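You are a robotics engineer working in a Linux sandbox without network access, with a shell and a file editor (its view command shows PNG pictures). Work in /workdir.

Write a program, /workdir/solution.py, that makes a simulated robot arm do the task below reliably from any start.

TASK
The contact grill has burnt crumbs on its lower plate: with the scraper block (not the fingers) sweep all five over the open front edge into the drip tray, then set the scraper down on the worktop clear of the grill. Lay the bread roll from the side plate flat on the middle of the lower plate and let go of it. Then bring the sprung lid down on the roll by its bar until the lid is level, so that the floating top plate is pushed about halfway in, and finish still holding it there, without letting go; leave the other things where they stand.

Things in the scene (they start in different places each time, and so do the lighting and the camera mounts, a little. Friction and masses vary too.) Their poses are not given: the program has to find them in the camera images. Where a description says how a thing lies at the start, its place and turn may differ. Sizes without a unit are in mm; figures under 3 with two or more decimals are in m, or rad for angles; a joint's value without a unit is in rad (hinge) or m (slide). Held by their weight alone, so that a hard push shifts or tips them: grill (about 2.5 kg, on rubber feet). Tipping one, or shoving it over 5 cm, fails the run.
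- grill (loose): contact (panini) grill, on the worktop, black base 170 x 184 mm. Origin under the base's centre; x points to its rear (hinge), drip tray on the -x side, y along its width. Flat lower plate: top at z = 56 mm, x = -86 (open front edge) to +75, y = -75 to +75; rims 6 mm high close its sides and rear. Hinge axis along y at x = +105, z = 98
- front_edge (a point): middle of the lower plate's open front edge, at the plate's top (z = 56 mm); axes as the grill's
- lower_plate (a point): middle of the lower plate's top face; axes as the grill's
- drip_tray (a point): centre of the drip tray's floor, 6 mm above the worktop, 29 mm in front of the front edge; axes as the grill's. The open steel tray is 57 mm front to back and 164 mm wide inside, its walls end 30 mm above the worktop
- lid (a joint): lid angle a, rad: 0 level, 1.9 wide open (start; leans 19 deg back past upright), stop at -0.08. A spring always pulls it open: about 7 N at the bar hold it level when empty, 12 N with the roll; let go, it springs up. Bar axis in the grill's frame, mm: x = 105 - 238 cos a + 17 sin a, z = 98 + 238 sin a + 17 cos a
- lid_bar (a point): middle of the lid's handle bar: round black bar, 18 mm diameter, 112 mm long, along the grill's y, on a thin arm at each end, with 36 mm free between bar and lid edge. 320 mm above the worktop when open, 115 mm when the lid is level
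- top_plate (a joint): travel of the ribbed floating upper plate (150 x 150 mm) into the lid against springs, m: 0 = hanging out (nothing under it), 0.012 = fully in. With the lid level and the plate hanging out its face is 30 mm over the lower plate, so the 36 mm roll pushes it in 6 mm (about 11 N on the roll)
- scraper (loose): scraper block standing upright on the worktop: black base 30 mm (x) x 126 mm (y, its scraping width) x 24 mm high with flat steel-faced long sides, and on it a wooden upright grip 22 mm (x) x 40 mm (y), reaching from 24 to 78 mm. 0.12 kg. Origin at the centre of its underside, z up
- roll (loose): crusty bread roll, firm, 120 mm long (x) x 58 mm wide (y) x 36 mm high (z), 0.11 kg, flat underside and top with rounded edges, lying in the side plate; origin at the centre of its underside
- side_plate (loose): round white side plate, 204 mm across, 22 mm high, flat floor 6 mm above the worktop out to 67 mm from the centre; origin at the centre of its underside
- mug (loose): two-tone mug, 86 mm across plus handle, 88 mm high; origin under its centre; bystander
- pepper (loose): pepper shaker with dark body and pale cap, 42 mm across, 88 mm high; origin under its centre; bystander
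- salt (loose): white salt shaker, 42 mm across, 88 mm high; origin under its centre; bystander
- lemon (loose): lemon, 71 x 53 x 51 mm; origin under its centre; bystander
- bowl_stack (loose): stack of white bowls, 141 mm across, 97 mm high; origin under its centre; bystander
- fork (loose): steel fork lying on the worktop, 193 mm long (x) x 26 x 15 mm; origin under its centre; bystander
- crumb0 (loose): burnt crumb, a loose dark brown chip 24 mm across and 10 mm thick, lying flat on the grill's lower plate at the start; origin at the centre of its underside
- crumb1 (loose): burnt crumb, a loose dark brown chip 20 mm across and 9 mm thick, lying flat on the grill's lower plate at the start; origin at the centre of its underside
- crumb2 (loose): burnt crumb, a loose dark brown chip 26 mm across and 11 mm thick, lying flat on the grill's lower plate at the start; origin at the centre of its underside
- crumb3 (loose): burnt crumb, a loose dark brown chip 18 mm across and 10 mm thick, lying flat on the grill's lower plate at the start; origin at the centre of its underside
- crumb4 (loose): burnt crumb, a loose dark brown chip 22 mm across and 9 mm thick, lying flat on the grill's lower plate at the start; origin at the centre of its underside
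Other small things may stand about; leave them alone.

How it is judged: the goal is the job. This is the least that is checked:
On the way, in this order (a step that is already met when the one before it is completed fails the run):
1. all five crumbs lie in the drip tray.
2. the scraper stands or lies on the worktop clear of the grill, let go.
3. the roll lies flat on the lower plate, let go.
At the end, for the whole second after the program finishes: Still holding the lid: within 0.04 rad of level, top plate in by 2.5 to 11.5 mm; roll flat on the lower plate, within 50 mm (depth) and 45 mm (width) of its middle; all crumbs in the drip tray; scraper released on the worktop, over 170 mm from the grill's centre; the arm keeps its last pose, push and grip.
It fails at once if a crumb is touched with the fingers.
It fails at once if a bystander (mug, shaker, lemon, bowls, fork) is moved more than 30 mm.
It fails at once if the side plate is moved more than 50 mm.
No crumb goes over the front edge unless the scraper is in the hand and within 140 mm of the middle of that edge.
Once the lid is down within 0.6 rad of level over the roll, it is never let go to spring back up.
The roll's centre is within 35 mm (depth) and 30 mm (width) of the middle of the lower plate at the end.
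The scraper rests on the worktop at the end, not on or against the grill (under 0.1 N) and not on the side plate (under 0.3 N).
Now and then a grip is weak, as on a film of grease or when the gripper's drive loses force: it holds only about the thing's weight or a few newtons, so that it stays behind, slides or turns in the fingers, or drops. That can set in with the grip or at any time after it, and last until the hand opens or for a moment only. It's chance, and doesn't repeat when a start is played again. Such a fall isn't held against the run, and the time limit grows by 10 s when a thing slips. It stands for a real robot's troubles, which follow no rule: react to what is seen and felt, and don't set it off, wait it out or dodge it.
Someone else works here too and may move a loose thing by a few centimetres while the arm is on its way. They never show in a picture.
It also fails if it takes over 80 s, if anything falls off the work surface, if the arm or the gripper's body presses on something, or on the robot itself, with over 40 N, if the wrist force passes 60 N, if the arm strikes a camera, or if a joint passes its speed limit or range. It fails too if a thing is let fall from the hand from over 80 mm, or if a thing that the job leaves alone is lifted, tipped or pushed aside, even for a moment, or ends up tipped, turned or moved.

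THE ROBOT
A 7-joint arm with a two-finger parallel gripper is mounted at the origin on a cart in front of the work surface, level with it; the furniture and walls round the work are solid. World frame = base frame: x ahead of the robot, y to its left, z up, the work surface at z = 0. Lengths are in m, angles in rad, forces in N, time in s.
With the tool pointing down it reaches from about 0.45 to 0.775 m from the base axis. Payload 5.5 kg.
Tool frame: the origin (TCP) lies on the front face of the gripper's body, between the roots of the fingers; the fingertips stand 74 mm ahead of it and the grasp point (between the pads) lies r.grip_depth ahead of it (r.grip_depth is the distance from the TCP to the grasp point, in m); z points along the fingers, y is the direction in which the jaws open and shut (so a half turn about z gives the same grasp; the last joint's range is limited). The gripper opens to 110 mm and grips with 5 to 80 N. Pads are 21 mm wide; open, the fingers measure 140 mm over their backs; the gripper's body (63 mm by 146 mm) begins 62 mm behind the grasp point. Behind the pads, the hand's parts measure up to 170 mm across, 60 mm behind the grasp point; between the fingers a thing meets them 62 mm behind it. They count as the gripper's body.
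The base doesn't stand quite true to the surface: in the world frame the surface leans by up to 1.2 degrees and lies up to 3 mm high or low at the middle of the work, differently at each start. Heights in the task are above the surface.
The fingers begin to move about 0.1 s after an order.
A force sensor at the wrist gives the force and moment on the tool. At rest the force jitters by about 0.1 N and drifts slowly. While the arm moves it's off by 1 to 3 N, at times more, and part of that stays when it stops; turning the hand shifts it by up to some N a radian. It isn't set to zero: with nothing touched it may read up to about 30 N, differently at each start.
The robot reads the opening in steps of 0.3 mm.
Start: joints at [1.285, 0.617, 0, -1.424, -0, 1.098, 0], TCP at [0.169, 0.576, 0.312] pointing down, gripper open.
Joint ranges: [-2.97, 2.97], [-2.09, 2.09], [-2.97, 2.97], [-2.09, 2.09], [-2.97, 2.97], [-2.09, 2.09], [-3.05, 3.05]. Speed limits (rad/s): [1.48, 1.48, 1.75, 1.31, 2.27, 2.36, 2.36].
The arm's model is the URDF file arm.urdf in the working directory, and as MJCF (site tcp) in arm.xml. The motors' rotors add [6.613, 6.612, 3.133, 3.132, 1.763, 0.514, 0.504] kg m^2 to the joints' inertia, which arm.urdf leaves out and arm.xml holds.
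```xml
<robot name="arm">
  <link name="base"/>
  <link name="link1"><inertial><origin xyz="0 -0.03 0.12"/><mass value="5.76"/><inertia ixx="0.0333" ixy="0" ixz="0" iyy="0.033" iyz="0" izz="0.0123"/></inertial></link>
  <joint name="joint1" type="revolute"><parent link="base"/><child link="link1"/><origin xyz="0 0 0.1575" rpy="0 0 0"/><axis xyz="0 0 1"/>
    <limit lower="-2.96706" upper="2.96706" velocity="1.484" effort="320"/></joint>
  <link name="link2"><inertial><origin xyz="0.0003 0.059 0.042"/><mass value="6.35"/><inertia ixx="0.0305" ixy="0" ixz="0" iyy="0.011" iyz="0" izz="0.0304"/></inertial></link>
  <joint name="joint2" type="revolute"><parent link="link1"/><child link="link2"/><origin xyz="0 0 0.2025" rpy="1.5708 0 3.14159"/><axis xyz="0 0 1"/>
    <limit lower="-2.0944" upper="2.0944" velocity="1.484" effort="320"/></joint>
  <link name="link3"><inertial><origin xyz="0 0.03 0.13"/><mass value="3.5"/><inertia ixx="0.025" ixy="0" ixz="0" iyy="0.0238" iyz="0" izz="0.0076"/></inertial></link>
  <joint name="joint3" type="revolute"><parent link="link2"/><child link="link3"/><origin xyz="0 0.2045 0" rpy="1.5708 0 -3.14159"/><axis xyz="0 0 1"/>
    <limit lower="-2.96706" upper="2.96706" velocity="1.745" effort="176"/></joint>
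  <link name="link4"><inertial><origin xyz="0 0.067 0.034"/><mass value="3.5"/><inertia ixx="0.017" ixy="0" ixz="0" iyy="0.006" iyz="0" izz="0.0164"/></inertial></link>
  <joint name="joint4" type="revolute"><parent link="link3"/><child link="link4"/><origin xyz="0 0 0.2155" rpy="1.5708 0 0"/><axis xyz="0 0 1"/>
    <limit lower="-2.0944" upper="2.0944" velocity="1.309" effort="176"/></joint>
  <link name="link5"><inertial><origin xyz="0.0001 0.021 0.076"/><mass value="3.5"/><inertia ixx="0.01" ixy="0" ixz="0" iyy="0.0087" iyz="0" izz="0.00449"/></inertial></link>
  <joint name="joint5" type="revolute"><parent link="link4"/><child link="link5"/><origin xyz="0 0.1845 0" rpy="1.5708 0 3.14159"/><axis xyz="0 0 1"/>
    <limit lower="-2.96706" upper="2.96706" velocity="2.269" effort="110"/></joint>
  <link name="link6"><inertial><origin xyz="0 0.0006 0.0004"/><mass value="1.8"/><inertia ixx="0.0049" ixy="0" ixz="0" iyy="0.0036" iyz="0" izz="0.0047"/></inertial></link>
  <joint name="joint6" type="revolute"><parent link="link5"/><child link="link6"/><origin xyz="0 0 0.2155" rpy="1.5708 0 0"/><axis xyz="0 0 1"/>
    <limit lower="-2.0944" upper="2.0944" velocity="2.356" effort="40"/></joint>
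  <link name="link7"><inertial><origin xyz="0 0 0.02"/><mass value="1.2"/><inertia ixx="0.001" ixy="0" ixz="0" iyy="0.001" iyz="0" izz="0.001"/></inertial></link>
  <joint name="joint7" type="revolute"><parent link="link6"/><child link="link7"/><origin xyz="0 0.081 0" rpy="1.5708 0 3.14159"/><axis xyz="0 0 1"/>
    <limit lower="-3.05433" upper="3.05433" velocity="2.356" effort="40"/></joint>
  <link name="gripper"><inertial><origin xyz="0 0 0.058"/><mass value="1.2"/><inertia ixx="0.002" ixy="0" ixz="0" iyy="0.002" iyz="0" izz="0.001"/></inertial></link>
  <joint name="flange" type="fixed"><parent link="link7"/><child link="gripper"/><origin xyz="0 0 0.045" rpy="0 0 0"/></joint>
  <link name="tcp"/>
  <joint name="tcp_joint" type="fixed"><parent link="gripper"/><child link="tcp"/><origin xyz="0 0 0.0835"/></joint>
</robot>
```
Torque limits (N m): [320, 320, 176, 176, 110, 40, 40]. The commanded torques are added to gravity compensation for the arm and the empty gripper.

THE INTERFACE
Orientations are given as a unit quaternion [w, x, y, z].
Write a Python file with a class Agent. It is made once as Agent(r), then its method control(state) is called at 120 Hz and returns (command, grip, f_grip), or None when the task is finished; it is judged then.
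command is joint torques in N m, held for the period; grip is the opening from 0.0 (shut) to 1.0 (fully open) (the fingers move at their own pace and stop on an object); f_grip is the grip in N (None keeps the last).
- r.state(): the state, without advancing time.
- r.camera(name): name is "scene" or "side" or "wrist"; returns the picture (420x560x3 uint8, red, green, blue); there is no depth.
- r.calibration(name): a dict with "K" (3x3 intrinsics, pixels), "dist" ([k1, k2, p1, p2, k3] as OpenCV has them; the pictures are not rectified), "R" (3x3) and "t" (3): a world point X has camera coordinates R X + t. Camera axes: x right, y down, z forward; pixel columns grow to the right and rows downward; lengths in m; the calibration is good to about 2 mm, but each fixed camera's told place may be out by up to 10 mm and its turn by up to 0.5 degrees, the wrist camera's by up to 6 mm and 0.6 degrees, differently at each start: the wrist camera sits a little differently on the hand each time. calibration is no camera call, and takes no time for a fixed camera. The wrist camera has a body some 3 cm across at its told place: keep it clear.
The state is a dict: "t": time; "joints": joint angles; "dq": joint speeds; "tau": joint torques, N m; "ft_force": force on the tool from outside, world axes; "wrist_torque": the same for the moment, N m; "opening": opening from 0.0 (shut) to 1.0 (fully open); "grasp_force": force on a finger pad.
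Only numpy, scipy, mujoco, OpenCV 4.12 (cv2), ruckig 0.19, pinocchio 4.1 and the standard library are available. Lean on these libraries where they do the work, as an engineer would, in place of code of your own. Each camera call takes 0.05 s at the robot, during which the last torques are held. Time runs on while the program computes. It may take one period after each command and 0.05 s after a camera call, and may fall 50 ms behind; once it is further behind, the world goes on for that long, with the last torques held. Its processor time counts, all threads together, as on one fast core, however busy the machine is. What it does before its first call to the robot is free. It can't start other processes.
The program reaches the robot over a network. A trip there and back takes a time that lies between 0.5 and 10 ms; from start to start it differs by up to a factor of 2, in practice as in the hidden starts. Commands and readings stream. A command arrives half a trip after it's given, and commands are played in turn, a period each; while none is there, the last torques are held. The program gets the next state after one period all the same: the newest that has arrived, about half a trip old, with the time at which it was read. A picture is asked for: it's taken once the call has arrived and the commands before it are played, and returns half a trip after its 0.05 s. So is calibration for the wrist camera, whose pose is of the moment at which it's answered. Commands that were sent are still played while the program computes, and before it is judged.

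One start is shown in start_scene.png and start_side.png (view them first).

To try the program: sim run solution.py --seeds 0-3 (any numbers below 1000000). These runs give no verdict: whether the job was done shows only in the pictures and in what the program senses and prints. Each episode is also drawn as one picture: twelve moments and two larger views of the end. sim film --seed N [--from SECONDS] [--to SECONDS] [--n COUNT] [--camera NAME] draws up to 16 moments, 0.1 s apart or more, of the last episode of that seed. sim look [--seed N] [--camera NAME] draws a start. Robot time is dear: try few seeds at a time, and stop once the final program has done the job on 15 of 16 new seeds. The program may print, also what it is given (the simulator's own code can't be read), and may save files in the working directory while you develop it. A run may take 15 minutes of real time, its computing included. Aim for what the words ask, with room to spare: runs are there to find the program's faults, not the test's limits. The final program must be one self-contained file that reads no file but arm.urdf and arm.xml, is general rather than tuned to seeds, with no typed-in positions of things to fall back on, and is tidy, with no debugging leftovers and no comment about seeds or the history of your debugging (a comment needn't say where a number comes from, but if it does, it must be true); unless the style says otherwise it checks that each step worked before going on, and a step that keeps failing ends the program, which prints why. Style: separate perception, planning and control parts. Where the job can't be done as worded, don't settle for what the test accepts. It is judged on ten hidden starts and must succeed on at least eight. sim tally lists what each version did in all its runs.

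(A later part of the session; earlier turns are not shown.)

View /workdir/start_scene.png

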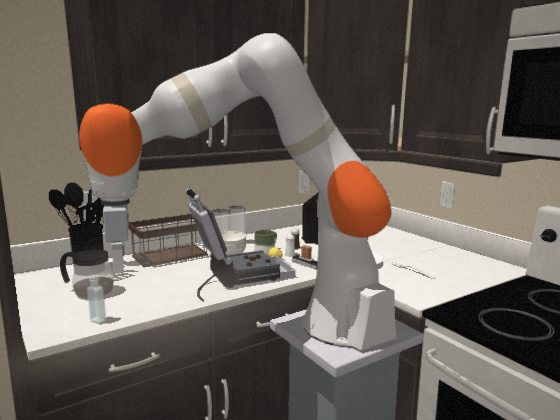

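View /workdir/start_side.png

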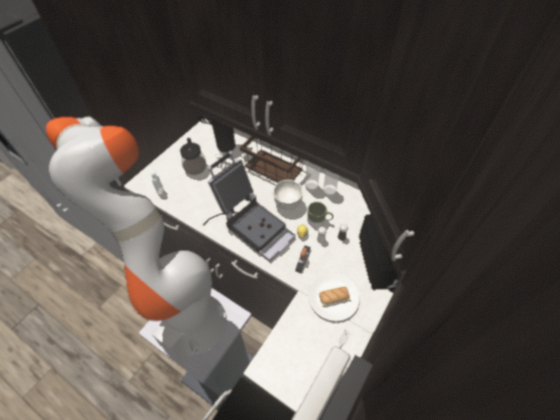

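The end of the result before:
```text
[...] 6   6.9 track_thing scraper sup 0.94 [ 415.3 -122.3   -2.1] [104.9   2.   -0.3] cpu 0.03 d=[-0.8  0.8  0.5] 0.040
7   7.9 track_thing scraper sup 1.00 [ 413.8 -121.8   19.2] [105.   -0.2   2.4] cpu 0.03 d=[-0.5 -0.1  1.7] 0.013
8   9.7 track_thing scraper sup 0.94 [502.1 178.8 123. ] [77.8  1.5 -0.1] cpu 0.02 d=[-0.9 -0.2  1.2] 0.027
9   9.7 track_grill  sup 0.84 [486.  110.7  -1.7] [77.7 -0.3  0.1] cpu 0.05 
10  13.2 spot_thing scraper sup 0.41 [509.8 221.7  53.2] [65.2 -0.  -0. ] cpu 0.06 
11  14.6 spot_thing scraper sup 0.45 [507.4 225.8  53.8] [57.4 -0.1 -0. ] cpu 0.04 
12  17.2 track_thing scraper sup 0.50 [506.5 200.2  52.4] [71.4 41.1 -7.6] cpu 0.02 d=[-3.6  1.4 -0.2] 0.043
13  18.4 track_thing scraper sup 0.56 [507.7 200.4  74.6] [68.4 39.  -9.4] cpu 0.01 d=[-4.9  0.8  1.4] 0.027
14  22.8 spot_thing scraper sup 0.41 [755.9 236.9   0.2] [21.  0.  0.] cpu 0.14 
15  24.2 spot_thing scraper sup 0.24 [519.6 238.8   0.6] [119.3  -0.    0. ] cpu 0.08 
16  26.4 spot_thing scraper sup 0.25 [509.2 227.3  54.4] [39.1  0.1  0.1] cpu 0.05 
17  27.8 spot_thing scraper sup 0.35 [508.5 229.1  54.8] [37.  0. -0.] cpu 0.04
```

View /workdir/dev/m.png

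View /workdir/pics/film_3_0.png

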